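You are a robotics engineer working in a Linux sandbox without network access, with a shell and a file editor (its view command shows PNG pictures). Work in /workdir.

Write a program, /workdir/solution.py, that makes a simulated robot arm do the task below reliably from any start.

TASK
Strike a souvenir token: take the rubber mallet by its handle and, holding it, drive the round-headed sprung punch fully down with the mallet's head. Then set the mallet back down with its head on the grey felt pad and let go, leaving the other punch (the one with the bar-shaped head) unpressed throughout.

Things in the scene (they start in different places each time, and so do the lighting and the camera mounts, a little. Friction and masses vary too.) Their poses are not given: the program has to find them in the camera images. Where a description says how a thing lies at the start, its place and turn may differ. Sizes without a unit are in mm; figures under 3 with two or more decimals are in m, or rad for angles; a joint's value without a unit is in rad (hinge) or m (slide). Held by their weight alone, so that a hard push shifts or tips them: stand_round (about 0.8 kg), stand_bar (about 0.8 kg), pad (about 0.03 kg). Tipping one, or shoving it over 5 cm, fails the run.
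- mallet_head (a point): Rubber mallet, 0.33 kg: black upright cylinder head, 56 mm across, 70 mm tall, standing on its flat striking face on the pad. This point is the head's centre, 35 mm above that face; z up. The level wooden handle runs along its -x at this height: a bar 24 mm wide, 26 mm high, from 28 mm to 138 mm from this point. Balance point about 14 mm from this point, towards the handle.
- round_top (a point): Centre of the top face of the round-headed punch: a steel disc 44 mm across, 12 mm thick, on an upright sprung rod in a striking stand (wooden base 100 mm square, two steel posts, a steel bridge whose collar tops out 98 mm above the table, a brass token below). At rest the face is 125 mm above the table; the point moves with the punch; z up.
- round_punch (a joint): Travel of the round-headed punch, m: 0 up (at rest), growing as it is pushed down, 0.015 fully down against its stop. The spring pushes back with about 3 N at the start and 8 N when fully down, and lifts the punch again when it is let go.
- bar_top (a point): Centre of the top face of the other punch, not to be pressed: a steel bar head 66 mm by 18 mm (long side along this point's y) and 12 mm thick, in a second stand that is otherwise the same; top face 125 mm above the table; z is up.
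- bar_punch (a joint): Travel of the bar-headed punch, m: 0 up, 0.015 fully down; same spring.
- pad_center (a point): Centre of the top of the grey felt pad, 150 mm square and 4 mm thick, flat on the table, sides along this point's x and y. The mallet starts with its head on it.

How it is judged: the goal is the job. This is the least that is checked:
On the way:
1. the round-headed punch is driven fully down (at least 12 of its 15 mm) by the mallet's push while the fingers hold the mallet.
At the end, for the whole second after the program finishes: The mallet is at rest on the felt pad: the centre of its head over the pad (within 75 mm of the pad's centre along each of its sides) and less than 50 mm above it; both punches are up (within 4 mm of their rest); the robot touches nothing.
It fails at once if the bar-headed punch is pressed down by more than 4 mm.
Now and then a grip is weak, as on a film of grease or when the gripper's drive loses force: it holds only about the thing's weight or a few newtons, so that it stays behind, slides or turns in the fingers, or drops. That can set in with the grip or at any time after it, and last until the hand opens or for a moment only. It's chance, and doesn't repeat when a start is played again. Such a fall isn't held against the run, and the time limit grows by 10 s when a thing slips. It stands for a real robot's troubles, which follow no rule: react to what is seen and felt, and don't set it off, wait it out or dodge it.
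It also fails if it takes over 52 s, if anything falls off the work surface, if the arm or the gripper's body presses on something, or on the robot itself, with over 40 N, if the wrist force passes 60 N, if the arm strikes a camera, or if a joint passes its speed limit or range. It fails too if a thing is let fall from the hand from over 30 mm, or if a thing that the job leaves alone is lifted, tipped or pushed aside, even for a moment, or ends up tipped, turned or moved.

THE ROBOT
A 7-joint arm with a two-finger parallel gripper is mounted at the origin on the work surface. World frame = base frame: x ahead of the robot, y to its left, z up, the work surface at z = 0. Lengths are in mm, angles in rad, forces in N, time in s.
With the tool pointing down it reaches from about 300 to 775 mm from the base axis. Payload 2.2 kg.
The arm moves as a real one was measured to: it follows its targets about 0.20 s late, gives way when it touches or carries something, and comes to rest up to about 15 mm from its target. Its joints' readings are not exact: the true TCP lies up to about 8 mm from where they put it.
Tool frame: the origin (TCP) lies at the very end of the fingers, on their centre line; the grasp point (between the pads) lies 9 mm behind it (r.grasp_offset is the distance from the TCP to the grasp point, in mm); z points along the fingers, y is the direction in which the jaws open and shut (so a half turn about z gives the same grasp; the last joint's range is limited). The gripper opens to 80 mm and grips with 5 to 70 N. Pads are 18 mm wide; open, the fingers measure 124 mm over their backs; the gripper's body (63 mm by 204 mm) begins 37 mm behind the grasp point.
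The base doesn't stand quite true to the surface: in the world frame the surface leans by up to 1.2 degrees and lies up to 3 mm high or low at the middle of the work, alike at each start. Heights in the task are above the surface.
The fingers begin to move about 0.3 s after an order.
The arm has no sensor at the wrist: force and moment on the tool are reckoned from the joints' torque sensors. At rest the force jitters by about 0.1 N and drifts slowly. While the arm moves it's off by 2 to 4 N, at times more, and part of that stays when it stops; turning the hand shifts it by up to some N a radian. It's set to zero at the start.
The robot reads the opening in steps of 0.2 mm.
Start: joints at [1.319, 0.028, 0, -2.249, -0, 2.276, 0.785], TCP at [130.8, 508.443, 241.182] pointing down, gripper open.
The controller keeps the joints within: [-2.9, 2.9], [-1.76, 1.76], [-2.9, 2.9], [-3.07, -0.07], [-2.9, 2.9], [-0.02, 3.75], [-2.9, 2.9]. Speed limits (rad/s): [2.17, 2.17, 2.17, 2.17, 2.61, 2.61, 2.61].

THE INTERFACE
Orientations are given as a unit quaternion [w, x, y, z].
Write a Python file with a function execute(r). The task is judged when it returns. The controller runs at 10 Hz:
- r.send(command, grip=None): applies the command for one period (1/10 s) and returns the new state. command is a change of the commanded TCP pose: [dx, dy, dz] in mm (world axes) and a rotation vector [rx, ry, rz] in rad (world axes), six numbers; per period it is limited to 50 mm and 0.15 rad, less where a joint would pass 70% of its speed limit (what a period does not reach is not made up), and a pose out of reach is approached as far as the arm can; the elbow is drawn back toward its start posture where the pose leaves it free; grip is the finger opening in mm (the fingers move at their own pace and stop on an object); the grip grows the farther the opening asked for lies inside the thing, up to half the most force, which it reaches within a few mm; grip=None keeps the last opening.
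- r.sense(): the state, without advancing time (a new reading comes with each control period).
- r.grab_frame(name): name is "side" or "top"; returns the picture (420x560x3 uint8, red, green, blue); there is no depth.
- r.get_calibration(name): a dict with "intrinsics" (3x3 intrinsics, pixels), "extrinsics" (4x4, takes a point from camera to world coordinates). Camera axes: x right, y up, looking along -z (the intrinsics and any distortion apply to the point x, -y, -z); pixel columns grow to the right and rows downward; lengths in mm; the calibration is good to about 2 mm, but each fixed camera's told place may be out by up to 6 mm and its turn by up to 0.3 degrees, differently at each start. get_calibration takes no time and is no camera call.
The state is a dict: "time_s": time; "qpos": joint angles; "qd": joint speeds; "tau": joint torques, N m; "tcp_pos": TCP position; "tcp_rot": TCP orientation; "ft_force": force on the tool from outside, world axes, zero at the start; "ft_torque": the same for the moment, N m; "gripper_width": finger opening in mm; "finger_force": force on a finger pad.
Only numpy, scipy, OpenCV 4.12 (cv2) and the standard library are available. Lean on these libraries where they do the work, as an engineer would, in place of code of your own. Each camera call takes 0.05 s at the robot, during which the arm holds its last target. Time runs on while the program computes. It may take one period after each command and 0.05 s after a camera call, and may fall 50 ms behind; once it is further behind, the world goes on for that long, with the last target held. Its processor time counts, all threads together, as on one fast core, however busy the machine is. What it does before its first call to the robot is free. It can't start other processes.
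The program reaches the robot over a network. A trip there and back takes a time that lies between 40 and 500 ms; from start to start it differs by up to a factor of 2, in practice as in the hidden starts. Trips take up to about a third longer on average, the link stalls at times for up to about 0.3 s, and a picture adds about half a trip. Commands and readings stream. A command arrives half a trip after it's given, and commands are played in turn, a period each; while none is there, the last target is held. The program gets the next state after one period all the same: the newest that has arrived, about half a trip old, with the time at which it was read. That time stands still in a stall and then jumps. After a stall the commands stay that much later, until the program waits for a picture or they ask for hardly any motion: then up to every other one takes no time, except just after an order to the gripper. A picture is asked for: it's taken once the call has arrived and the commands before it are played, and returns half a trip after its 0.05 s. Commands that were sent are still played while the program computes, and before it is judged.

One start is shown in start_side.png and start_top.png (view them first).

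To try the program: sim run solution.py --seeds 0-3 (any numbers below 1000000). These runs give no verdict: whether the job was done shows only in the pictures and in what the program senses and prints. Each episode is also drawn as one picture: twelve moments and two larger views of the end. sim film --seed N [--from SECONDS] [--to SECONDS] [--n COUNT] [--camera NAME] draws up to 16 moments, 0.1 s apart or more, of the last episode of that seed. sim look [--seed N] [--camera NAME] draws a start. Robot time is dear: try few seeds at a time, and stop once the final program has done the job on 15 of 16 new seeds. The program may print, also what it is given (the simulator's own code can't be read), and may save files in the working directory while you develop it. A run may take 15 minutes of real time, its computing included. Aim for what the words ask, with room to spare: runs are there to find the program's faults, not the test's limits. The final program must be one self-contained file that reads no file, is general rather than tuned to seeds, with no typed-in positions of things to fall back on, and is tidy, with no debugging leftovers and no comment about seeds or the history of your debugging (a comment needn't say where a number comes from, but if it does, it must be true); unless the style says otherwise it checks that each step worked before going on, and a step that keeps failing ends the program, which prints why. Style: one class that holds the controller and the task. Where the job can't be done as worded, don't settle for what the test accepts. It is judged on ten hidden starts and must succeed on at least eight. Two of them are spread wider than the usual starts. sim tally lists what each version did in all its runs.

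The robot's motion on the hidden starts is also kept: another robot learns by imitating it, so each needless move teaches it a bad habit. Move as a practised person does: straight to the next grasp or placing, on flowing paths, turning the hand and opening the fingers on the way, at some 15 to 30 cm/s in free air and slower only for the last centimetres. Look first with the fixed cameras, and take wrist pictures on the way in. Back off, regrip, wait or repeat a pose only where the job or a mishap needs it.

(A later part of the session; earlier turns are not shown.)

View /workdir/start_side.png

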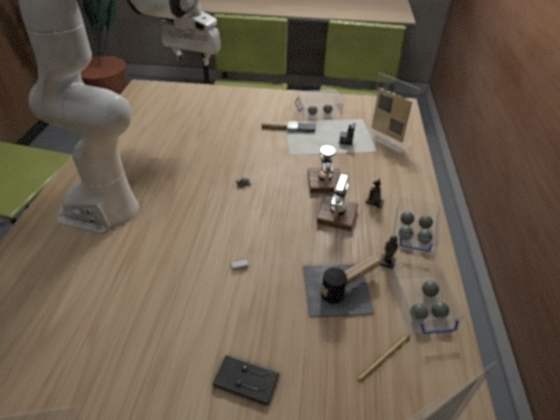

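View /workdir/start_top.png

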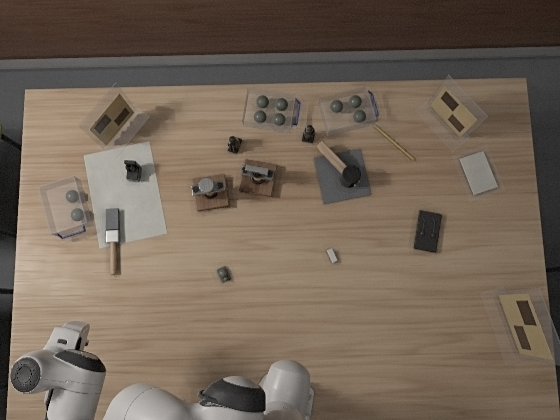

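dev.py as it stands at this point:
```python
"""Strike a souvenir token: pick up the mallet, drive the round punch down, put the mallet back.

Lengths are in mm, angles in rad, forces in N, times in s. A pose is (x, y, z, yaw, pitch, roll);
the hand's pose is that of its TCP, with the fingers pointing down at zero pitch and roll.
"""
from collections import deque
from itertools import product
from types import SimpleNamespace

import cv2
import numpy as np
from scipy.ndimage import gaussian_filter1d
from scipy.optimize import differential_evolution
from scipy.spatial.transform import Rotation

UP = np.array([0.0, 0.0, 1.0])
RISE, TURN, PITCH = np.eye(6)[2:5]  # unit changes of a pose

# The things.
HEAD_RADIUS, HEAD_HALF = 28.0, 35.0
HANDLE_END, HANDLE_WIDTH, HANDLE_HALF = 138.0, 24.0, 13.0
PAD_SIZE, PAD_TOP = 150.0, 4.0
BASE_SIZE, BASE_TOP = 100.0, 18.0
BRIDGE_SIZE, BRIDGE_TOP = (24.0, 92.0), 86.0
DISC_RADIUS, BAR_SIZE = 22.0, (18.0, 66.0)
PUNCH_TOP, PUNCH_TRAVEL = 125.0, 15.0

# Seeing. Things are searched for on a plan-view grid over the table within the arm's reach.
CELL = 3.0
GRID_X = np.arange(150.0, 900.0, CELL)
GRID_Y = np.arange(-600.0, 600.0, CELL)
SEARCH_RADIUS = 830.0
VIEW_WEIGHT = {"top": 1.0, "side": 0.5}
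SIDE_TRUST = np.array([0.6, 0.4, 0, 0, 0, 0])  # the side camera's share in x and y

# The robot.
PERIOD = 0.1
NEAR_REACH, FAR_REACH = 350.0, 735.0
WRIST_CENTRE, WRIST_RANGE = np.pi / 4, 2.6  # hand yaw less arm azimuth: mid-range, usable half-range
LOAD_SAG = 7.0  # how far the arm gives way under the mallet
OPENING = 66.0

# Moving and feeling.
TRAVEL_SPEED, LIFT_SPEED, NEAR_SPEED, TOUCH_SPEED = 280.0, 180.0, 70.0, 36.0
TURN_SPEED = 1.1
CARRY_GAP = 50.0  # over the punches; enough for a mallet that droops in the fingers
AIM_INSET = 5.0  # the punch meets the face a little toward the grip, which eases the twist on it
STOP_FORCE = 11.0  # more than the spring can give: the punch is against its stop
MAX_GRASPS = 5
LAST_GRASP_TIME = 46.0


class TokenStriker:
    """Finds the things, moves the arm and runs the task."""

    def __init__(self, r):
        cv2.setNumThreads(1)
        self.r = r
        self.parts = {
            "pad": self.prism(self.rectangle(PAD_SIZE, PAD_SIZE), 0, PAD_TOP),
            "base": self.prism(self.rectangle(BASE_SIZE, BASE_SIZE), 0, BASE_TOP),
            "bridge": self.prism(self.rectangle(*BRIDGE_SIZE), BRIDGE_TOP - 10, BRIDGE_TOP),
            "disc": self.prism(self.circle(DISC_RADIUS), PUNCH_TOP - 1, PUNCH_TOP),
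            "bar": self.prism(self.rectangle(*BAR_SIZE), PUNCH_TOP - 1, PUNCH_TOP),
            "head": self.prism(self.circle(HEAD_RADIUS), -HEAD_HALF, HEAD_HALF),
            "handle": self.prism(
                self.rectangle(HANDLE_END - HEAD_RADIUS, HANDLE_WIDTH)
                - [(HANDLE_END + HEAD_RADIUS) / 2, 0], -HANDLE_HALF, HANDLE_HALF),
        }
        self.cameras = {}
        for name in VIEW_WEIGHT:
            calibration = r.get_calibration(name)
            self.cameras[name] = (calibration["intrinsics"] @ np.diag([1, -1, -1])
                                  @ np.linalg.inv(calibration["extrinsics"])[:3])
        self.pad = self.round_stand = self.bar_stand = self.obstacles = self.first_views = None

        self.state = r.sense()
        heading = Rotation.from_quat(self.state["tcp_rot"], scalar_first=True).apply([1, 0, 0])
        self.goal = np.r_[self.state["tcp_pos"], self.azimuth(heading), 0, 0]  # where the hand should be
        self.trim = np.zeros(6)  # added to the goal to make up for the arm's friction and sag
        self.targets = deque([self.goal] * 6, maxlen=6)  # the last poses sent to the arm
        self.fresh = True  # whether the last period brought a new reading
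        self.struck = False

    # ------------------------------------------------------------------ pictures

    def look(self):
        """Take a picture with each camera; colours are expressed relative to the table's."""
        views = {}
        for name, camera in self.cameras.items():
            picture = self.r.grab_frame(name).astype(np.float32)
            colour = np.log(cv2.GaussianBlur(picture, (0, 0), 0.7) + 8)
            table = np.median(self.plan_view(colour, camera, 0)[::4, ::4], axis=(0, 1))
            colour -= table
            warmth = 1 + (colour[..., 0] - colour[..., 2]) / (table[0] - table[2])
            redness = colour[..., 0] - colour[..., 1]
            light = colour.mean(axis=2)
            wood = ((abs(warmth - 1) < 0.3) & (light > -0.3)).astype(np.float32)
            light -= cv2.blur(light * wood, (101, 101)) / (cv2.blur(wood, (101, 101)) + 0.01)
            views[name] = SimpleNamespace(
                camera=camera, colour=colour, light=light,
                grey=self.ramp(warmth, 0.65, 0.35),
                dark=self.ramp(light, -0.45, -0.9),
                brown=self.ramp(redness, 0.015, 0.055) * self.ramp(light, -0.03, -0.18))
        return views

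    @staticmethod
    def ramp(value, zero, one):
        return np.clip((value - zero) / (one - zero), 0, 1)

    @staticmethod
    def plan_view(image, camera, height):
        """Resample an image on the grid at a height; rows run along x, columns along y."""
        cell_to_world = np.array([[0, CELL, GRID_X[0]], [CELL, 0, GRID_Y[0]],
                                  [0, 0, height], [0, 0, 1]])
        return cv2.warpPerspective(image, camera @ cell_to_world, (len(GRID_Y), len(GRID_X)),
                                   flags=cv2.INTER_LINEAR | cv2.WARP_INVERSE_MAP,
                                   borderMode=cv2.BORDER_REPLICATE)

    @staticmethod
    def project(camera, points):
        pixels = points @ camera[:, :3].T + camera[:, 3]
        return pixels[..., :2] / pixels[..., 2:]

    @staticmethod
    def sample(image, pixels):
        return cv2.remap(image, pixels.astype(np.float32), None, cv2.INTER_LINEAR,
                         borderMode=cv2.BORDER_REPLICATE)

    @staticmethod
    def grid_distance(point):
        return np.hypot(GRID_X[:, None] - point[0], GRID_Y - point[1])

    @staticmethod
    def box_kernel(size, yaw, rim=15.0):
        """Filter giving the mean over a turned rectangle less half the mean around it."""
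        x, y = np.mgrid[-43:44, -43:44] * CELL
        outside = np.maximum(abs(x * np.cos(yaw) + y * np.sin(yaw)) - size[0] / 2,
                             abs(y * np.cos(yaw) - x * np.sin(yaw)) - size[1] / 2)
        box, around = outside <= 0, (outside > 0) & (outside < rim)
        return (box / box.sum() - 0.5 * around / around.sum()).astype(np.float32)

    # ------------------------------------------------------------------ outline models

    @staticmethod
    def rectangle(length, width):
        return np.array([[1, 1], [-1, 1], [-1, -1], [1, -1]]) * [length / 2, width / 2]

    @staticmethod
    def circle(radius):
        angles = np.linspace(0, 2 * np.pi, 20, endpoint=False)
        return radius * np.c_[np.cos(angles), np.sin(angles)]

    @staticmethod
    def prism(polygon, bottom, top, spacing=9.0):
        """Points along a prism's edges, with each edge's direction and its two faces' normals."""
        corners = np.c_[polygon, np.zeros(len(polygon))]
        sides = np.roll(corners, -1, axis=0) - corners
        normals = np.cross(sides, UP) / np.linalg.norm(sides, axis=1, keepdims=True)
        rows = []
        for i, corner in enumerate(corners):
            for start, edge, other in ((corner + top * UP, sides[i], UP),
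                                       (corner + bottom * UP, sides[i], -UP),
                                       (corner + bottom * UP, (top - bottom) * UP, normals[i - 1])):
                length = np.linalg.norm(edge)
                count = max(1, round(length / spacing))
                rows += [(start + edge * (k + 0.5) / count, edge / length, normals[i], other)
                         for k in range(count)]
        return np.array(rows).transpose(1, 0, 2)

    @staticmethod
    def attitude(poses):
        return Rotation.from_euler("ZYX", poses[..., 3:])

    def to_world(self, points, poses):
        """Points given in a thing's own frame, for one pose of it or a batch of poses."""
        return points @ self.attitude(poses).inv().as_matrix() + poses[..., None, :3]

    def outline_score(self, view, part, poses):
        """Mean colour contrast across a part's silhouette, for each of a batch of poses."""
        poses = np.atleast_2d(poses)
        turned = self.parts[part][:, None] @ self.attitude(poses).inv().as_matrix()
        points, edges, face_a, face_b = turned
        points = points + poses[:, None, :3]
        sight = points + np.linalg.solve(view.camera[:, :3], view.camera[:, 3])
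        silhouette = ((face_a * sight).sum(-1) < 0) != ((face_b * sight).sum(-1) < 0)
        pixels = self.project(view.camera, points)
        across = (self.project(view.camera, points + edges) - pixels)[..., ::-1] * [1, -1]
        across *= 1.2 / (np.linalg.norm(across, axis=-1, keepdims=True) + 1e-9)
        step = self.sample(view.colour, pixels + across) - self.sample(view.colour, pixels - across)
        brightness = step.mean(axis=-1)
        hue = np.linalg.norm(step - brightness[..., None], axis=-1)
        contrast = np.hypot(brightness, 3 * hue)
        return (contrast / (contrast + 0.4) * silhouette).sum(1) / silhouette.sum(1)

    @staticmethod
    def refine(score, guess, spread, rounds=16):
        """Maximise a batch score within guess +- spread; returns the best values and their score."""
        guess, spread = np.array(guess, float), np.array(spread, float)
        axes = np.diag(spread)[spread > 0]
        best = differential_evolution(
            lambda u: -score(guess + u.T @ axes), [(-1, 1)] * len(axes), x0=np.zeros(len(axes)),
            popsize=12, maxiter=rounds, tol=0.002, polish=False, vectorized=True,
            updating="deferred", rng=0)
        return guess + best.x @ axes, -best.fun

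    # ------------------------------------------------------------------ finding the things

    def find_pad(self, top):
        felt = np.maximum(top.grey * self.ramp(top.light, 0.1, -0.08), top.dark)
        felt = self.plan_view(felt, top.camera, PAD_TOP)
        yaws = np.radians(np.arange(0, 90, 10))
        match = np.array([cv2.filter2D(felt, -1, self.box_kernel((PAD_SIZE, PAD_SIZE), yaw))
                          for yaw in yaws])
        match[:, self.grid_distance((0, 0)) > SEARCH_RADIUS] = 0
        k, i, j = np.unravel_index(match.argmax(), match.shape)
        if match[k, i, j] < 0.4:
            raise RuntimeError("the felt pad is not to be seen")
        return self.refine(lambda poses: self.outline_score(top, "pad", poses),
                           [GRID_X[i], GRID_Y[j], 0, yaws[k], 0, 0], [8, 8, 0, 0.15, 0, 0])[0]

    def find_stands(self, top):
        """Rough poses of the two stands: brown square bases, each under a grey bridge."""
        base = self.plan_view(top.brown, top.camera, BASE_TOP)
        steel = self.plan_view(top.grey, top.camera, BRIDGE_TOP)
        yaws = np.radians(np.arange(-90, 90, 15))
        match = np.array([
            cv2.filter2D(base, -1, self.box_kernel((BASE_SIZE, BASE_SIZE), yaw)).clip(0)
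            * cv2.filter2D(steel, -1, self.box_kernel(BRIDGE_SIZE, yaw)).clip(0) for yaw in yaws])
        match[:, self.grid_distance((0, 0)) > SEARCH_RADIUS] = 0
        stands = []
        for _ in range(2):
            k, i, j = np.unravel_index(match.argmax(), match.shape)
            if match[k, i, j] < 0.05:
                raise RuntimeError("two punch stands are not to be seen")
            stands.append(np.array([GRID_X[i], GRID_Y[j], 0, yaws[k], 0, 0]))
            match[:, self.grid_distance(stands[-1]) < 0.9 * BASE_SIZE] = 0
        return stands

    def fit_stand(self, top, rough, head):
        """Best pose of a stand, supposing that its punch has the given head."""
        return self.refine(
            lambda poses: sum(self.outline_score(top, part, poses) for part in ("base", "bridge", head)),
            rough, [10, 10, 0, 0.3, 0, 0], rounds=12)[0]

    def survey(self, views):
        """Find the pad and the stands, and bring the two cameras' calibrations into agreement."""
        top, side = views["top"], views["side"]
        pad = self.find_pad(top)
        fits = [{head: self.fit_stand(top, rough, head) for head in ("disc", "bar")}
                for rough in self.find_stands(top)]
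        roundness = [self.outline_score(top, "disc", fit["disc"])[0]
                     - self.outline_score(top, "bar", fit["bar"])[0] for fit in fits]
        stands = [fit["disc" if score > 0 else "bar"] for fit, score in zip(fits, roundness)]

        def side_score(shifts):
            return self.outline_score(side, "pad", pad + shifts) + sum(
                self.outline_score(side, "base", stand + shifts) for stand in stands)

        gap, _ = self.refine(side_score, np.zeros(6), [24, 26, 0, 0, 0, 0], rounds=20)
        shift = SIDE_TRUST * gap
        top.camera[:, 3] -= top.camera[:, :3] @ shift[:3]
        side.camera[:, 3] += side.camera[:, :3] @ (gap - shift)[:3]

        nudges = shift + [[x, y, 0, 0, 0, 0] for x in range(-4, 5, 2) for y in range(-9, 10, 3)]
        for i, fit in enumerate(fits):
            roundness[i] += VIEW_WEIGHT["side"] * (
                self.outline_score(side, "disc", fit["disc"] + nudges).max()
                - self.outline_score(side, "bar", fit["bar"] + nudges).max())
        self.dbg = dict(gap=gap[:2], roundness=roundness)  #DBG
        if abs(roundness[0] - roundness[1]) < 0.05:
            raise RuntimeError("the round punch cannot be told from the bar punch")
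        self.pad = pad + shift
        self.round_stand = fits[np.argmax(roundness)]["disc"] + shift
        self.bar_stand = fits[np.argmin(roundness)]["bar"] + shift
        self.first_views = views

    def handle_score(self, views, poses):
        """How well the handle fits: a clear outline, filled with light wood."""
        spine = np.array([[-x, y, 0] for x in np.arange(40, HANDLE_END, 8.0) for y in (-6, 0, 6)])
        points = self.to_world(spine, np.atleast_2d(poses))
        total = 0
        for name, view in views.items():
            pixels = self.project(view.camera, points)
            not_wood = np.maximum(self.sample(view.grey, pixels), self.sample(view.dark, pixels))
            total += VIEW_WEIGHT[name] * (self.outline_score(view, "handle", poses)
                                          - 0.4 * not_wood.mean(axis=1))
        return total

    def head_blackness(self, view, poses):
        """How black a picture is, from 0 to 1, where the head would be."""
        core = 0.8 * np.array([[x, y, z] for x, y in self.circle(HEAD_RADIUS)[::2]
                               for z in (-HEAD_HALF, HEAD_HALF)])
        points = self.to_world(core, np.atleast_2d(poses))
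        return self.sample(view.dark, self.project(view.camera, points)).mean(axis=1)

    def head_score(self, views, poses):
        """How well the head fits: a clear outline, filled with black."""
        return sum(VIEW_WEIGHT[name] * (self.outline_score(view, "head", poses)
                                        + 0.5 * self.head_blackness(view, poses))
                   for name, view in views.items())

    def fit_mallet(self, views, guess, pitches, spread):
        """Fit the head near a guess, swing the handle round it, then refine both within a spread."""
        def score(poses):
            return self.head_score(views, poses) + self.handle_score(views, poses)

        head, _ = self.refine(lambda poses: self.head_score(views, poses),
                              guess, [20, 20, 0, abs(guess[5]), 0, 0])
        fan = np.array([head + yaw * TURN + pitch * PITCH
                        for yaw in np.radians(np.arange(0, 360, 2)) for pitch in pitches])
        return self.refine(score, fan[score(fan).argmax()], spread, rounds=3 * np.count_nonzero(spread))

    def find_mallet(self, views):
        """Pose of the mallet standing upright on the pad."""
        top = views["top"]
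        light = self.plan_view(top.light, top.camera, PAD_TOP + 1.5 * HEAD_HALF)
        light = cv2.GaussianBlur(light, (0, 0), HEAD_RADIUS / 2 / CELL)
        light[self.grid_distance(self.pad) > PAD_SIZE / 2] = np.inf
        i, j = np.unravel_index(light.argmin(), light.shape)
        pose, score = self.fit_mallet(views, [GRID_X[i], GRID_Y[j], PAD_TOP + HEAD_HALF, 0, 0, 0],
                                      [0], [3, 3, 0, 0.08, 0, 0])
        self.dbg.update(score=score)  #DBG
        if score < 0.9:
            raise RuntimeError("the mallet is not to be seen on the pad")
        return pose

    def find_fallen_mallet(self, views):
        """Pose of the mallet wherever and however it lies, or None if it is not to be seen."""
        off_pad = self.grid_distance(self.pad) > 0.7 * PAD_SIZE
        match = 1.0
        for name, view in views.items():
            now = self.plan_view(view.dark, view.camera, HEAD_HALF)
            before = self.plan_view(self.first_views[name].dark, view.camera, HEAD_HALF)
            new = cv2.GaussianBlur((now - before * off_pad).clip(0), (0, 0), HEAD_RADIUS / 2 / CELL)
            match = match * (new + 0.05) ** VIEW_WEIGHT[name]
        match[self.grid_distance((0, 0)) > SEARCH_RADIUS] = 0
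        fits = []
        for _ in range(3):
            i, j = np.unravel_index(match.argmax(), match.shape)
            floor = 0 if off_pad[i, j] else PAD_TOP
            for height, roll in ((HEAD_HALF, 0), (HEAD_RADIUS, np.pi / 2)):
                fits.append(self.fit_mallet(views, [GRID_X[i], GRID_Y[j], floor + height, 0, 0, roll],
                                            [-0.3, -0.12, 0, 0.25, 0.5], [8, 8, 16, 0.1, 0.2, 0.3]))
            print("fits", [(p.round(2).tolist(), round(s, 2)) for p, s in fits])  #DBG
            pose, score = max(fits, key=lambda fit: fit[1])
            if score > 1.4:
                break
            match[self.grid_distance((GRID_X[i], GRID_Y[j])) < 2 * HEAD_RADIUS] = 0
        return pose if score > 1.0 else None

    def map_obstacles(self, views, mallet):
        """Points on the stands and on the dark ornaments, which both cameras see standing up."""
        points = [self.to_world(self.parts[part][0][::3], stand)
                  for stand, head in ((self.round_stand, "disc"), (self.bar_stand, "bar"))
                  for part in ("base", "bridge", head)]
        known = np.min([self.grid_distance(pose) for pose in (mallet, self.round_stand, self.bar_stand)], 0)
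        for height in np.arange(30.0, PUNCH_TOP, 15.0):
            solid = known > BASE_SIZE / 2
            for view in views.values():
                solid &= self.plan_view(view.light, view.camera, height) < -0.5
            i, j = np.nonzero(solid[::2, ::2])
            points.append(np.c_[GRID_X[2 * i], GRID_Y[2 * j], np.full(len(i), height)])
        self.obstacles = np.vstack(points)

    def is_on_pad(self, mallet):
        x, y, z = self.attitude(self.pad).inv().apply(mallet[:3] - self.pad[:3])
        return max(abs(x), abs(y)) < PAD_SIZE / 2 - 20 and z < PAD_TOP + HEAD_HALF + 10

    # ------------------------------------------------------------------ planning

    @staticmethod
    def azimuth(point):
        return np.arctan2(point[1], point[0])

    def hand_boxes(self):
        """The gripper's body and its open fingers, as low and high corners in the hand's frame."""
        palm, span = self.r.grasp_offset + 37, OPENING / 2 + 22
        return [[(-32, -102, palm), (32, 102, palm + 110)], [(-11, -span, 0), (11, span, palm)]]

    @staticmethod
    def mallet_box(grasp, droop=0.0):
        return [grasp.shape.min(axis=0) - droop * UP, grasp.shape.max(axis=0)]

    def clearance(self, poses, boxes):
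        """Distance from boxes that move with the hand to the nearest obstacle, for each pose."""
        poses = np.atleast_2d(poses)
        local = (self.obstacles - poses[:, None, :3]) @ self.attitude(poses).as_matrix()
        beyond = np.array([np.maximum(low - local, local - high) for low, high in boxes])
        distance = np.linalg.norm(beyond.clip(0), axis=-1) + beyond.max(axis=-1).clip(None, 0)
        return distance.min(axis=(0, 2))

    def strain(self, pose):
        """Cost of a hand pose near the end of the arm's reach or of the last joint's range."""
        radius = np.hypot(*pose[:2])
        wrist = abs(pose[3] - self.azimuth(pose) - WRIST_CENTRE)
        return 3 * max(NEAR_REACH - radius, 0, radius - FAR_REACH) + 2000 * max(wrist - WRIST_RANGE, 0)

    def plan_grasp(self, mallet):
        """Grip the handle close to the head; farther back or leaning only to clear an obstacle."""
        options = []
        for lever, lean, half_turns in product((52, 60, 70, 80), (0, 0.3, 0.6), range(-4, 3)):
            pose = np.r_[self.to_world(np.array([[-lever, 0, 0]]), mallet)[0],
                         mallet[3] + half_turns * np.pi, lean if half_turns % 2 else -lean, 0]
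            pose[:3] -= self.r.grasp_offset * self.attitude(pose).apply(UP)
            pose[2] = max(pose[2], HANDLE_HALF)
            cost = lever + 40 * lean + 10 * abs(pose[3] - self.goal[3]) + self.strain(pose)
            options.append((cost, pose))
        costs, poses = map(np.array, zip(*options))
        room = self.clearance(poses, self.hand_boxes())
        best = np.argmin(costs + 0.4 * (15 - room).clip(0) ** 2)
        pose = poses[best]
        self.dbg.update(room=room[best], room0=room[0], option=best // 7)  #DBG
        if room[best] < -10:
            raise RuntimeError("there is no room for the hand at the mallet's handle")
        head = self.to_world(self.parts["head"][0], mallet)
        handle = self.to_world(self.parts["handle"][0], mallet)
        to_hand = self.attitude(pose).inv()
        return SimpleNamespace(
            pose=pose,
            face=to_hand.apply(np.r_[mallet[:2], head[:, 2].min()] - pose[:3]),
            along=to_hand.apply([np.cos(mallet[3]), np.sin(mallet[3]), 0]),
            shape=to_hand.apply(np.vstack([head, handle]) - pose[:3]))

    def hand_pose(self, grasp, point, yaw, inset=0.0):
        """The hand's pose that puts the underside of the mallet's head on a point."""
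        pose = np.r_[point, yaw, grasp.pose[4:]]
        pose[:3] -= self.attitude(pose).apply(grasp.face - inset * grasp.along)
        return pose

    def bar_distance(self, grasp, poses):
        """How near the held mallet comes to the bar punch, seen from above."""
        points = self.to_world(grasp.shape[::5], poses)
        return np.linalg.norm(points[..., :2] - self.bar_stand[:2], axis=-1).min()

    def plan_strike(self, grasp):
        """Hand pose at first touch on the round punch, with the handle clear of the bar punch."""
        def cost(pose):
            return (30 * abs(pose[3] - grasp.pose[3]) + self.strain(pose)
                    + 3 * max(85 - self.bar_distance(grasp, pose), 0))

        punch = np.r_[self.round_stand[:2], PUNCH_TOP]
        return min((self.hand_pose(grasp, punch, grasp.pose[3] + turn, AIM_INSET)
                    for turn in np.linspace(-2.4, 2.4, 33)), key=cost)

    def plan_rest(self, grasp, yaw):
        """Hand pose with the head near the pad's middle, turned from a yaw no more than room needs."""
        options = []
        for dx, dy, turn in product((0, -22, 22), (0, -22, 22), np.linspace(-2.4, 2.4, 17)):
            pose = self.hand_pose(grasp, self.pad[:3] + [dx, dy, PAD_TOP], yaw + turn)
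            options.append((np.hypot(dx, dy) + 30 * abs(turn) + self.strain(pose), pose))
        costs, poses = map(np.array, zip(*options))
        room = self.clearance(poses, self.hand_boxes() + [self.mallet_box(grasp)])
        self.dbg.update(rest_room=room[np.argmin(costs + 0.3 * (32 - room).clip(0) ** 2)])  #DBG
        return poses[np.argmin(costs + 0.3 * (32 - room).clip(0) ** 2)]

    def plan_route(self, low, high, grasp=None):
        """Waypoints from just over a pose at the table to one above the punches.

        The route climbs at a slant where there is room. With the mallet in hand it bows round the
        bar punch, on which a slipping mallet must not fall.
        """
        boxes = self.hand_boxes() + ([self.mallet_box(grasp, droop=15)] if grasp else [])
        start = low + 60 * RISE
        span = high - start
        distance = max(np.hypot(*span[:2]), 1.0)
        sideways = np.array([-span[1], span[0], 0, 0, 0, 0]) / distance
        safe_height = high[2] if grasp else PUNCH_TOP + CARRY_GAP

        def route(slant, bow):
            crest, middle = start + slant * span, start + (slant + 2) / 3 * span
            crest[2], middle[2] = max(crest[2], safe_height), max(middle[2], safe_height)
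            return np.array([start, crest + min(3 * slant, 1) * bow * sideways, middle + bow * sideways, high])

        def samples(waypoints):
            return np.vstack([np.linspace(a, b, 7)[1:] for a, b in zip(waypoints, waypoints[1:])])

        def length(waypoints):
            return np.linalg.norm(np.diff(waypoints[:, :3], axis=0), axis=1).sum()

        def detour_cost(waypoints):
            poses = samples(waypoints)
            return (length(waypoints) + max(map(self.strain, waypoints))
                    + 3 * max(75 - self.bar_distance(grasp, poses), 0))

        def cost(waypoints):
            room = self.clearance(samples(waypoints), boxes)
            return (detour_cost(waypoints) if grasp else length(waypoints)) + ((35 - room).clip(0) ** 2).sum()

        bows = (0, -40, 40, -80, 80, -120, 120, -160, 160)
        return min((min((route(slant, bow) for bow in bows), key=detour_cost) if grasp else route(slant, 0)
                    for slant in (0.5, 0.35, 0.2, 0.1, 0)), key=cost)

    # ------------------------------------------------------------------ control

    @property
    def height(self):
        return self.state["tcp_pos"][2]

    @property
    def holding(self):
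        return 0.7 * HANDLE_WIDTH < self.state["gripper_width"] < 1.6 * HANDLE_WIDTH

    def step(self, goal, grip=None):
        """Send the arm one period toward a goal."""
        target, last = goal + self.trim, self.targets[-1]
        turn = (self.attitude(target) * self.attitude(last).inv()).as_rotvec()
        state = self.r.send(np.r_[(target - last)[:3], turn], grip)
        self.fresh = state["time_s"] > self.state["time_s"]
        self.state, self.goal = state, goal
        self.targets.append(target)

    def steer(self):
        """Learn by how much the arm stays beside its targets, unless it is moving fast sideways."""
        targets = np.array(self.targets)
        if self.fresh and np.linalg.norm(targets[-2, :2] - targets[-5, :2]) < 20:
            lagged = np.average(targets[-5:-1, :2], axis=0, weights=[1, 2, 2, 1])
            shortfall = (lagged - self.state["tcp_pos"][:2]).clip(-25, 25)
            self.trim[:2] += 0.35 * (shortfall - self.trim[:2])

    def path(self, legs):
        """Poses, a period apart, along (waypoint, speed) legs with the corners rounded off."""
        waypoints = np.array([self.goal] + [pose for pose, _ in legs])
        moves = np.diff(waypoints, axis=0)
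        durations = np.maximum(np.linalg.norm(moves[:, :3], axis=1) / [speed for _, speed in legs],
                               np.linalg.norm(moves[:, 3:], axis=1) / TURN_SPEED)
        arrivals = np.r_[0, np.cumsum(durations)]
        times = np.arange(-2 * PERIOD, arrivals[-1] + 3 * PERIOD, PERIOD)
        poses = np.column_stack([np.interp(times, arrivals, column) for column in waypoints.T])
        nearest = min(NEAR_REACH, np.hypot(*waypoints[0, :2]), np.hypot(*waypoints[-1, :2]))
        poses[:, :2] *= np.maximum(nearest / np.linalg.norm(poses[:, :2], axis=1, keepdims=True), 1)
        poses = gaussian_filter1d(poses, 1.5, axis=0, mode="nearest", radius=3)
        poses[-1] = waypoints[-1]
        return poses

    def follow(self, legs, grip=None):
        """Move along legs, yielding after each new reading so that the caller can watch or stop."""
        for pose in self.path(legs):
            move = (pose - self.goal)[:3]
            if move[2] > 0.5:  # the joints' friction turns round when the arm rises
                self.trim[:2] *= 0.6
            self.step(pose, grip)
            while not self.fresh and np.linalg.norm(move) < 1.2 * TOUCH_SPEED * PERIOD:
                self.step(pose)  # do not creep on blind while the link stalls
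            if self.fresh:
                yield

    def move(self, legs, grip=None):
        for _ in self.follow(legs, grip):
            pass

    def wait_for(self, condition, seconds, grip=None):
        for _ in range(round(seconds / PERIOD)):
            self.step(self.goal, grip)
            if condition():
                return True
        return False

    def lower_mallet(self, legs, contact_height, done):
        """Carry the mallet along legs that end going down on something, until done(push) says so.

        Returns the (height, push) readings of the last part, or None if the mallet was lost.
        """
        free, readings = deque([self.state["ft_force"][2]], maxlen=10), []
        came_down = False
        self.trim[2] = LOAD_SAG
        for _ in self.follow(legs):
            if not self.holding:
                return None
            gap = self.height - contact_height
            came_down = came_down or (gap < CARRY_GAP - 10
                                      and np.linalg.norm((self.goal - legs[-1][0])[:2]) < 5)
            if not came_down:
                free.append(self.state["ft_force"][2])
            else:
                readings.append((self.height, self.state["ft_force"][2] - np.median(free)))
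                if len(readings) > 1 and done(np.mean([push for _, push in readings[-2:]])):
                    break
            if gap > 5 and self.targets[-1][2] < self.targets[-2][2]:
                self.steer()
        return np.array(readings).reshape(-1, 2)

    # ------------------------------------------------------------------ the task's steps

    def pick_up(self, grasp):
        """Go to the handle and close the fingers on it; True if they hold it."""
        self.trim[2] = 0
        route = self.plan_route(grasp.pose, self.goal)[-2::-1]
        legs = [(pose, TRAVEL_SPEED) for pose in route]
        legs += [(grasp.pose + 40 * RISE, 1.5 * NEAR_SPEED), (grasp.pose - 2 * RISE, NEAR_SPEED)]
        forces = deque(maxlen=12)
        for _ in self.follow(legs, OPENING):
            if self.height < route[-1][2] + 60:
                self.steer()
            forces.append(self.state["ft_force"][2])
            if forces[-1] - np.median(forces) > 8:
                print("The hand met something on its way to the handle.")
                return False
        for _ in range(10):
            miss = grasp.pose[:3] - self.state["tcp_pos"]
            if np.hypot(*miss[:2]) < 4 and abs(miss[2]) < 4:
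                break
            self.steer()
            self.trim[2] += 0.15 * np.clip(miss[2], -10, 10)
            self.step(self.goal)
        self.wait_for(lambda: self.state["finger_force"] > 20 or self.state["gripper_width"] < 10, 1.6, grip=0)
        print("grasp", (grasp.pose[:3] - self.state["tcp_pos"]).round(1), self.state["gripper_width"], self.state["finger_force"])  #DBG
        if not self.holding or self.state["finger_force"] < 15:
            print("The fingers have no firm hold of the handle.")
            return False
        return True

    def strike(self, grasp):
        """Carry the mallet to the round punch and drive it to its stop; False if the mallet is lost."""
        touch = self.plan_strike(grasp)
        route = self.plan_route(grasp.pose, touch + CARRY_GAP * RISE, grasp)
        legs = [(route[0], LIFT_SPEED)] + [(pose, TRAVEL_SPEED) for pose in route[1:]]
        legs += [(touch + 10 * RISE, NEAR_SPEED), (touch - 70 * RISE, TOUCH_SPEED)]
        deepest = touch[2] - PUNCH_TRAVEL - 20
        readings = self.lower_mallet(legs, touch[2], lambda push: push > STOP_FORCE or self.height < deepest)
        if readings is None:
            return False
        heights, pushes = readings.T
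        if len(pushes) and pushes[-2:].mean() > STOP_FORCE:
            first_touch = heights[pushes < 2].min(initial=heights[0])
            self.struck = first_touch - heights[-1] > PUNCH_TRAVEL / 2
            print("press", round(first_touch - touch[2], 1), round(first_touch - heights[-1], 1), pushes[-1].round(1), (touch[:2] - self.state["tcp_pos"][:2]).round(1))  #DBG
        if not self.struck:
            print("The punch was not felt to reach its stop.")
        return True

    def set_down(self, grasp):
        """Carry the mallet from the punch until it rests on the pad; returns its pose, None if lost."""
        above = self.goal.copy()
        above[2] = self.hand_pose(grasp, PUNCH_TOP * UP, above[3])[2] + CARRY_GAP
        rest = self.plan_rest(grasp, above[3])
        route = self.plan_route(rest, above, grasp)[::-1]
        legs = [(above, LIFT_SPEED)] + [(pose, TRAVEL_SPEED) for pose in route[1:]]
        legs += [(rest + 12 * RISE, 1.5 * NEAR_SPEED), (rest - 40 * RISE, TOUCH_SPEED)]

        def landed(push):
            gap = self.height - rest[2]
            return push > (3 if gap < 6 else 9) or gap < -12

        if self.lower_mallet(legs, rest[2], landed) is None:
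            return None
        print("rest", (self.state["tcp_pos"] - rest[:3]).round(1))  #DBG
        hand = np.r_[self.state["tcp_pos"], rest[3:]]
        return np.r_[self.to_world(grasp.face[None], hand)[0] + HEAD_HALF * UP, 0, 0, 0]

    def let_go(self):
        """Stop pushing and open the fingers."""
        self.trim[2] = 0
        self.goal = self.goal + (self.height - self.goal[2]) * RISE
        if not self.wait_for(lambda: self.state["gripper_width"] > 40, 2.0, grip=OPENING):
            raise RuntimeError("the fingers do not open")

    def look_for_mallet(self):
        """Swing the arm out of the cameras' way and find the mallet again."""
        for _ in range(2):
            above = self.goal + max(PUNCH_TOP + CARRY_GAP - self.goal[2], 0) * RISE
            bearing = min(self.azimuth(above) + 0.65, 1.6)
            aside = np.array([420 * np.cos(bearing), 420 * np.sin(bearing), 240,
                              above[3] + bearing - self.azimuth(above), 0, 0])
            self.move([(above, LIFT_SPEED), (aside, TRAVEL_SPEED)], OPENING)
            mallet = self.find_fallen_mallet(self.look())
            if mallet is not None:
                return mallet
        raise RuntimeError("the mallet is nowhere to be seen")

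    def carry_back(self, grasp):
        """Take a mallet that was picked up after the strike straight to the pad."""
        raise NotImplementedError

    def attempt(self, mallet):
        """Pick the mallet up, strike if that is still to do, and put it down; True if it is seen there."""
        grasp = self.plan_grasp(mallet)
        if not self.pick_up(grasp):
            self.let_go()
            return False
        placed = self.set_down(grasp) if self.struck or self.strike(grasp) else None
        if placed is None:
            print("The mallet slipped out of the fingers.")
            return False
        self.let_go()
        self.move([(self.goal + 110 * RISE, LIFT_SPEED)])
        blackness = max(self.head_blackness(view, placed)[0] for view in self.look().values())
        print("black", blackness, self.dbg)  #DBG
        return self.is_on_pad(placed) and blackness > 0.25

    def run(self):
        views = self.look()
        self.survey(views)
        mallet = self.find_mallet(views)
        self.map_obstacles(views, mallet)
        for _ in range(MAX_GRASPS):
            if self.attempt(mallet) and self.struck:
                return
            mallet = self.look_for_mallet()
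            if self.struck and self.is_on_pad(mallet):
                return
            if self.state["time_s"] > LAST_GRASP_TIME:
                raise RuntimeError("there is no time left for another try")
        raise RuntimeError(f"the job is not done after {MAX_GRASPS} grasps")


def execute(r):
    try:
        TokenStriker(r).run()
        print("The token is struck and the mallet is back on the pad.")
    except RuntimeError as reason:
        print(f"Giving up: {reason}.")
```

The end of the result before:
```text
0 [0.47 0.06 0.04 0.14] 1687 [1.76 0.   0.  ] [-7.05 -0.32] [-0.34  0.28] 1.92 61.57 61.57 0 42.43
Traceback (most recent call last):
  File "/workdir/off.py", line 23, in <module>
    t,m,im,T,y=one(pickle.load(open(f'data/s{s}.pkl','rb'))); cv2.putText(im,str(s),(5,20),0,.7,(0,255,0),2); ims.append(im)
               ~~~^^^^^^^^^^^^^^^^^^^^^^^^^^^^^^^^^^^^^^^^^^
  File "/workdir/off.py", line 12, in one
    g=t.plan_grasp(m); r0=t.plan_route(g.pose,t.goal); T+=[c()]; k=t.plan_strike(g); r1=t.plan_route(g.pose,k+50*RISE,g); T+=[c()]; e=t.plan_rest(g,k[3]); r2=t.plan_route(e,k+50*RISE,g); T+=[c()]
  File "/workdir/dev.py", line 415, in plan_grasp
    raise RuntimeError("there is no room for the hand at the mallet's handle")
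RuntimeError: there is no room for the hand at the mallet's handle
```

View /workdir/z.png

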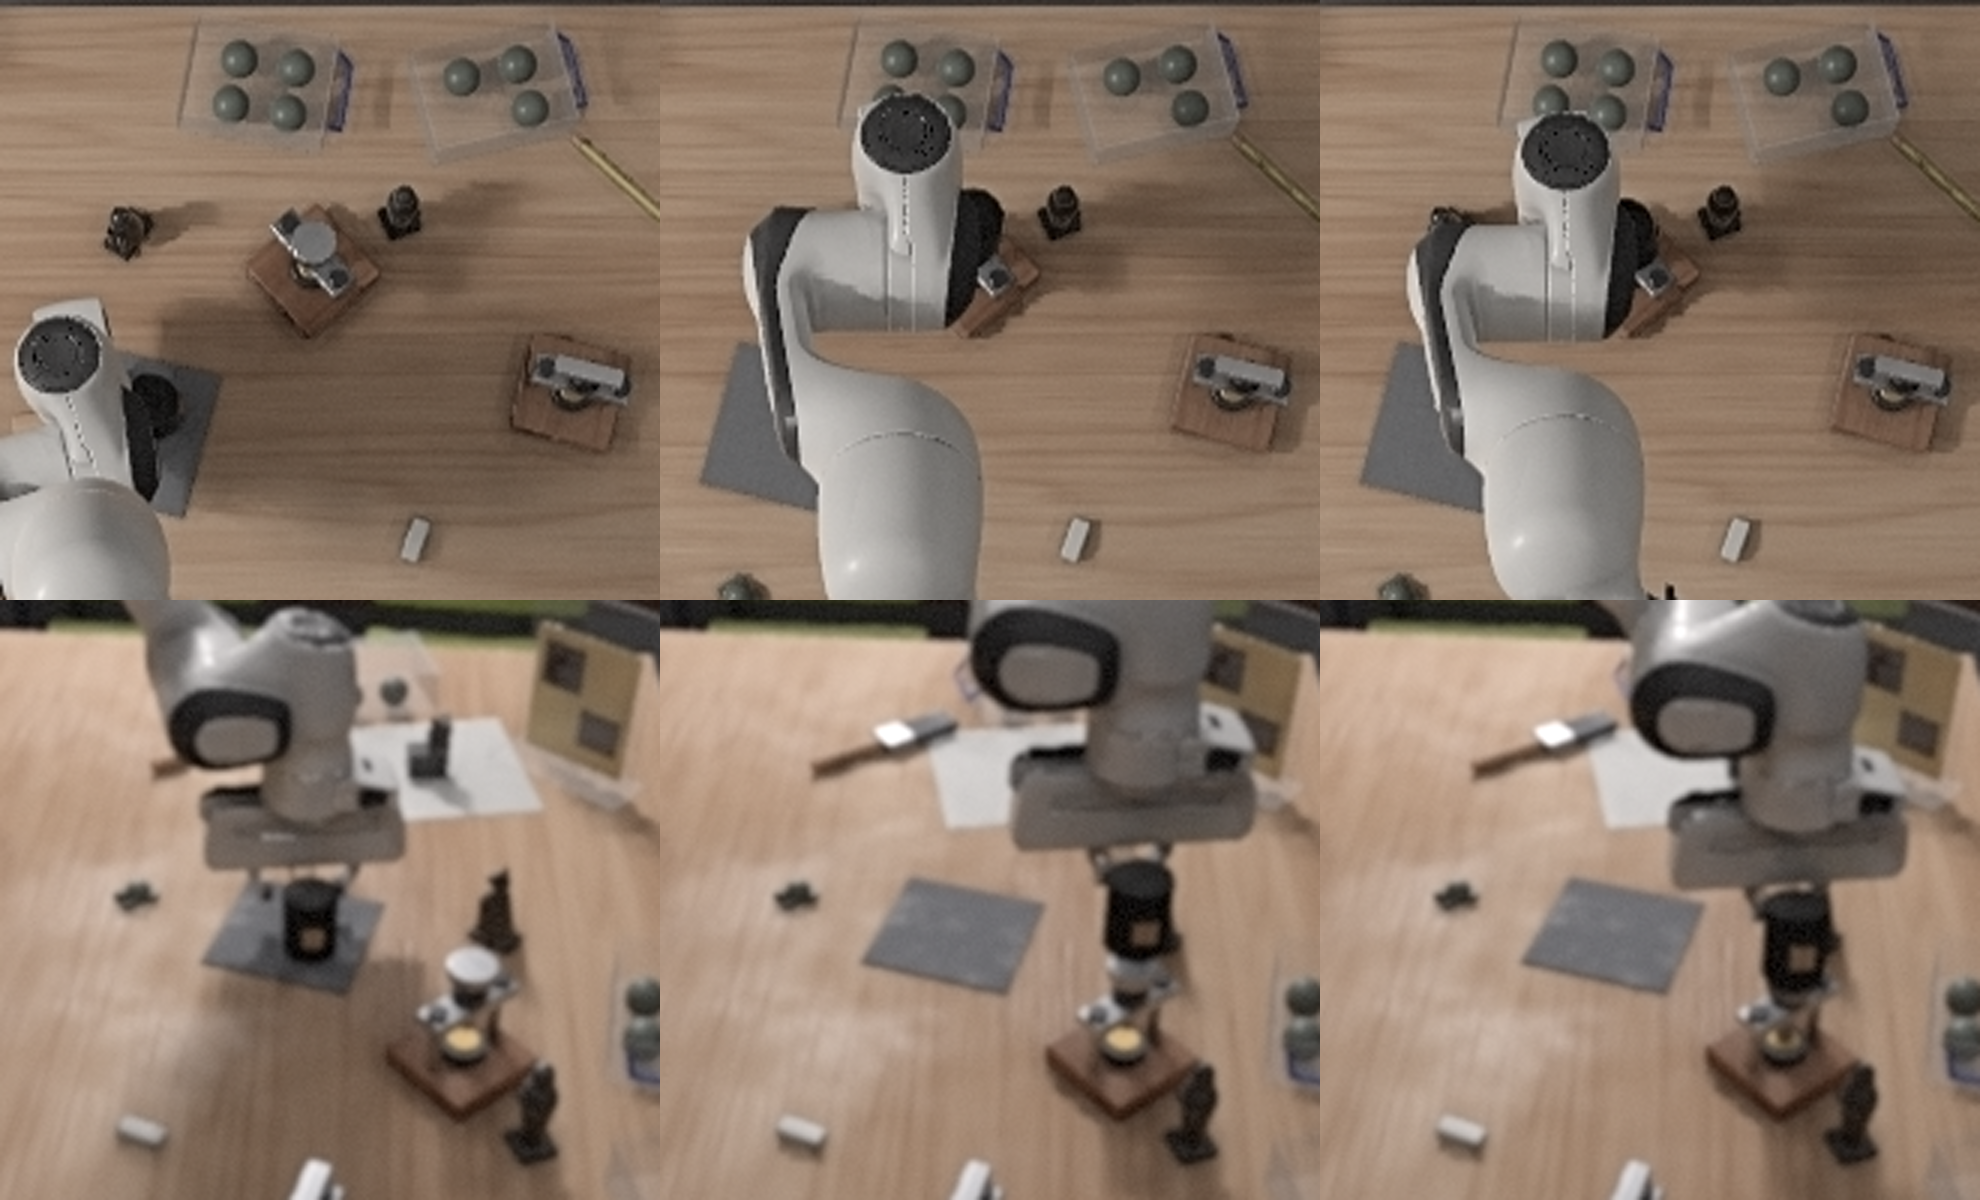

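```bash
cd /workdir; python3 - <<'E'
s=open('dev.py').read()
a=s.index('        known = np.min('); b=s.index('            i, j = np.nonzero(solid')
s=s[:a]+'''        solid = (self.grid_distance((0, 0)) < SEARCH_RADIUS) & (self.grid_distance(self.pad) > PAD_SIZE / 2)
        for pose in (mallet, self.round_stand, self.bar_stand):
            solid &= self.grid_distance(pose) > BASE_SIZE / 2
        for height in np.arange(15.0, PUNCH_TOP, 14.0):
            solid = binary_dilation(solid)  # whatever is solid rests on something below it
            for view in views.values():
                solid &= binary_opening(self.plan_view(view.light, view.camera, height) < -0.42, iterations=2)
'''+s[b:]
s=s.replace('from scipy.ndimage import gaussian','from scipy.ndimage import binary_dilation, binary_opening, gaussian')
s=s.replace('''        local = (self.obstacles - poses[:, None, :3]) @''','''        near = cdist(self.obstacles[:, :2], poses[:, :2]).min(axis=1) < 150
        local = (self.obstacles[near] - poses[:, None, :3]) @''').replace('distance.min(axis=(0, 2))','distance.min(axis=(0, 2), initial=150)').replace('from scipy.spatial.transform','from scipy.spatial.distance import cdist\nfrom scipy.spatial.transform')
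a=s.index('    def carry_back'); b=s.index('    def attempt'); s=s[:a]+s[b:]
s=s.replace('room[best] < -10','room[best] < -20')
open('dev.py','w').write(s)
E
rm z.png; OMP_NUM_THREADS=1 python3 off.py
```

View /workdir/z.png

```text
0 [0.47 0.02 0.03 0.06] 2296 [1.76 0.   0.  ] [-7.05 -0.32] [-0.34  0.28] 1.92 48.66 48.66 0 31.76
1 [0.46 0.01 0.02 0.04] 1992 [1.44 0.   1.8 ] [  4.86 -13.43] [ 0.24 -0.25] 2.14 -0.64 -0.64 0 23.78
2 [0.46 0.02 0.02 0.05] 2243 [1.66 0.   0.6 ] [-2.97  4.25] [ 0.25 -0.32] 2.14 5.65 5.65 0 33.91
3 [0.45 0.02 0.02 0.05] 2409 [ 0.84  0.   -0.9 ] [0.46 1.66] [ 0.32 -0.31] 2.29 -12.5 -30.73 11 23.96
4 [0.46 0.03 0.03 0.08] 2074 [2.88 0.   0.  ] [ 2.89 -1.5 ] [ 0.02 -0.34] 1.96 3.12 -23.0 5 8.33
5 [0.44 0.01 0.02 0.04] 1713 [1.83 0.   0.6 ] [-1.07  8.03] [-0.09  0.28] 2.2 -10.23 -14.63 11 27.51
6 [0.44 0.01 0.02 0.02] 1440 [ 1.83  0.   -1.2 ] [4.79 9.23] [-0.23  0.4 ] 1.79 5.44 3.34 1 28.37
7 [0.46 0.02 0.02 0.04] 2068 [ 2.74  0.   -0.9 ] [-3.37  3.51] [-0.34  0.36] 2.07 1.2 1.2 0 27.48
8 [0.45 0.01 0.02 0.03] 1511 [ 2.45  0.   -0.9 ] [-1.43 -1.66] [-0.35  0.33] 2.16 15.2 15.2 0 27.18
9 [0.46 0.01 0.02 0.04] 1663 [2.45 0.   0.  ] [-11.76   1.41] [ 0.3  -0.34] 2.21 11.37 1.2 9 31.42
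10 [0.46 0.02 0.02 0.04] 1222 [ 2.11  0.   -1.5 ] [-4.22  9.79] [-0.3  0.4] 1.81 20.59 20.59 0 21.54
11 [0.46 0.02 0.02 0.05] 1582 [1.93 0.   0.6 ] [6.13 6.02] [ 0.29 -0.38] 1.92 13.6 -18.73 10 25.98
12 [0.46 0.01 0.02 0.03] 2069 [0.49 0.   1.8 ] [-9.99 -2.06] [-0.29  0.32] 2.17 -6.03 -6.03 0 32.59
13 [0.46 0.01 0.02 0.03] 1427 [0.94 0.   0.  ] [-11.08   1.06] [-0.38  0.4 ] 2.0 150.0 150.0 0 104.73
14 [0.46 0.01 0.03 0.05] 2040 [-0.18  0.   -0.9 ] [ -1.53 -10.26] [-0.29  0.32] 1.99 -1.39 -1.39 0 23.99
15 [0.45 0.01 0.02 0.04] 1560 [ 1.88  0.   -0.9 ] [-1.58 -1.23] [-0.18  0.19] 1.78 33.12 33.12 0 32.62
16 [0.45 0.01 0.02 0.03] 1654 [1.05 0.   0.  ] [1.9  3.58] [-0.33  0.24] 2.32 150.0 150.0 0 58.36
17 [0.45 0.01 0.03 0.05] 1532 [ 1.32  0.   -0.9 ] [ 4.96 -5.57] [-0.35  0.17] 1.8 14.53 0.83 9 31.95
18 [0.46 0.01 0.03 0.05] 2510 [ 0.34  0.   -1.2 ] [-2.4   6.45] [-0.2   0.05] 2.1 -7.19 -9.0 2 27.05
19 [0.44 0.02 0.02 0.05] 1988 [2.17 0.   0.6 ] [-1.36 -6.34] [ 0.31 -0.3 ] 1.92 -18.54 -31.23 11 27.8
20 [0.44 0.01 0.01 0.04] 1665 [ 0.33  0.   -0.6 ] [2.05 1.56] [ 0.33 -0.37] 1.68 12.2 4.04 4 30.31
21 [0.43 0.01 0.02 0.03] 1549 [ 0.32  0.15 -1.5 ] [-10.44 -10.01] [-0.27  0.35] 2.1 29.58 29.58 0 41.75
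22 [0.44 0.01 0.02 0.03] 1375 [ 2.85  0.   -0.6 ] [-3.4  8.6] [-0.34  0.38] 1.96 -9.48 -9.48 0 26.93
23 [0.45 0.02 0.02 0.05] 1713 [ 0.94  0.   -1.5 ] [-8.81  0.59] [ 0.31 -0.34] 2.01 -10.89 -17.25 11 39.69
```

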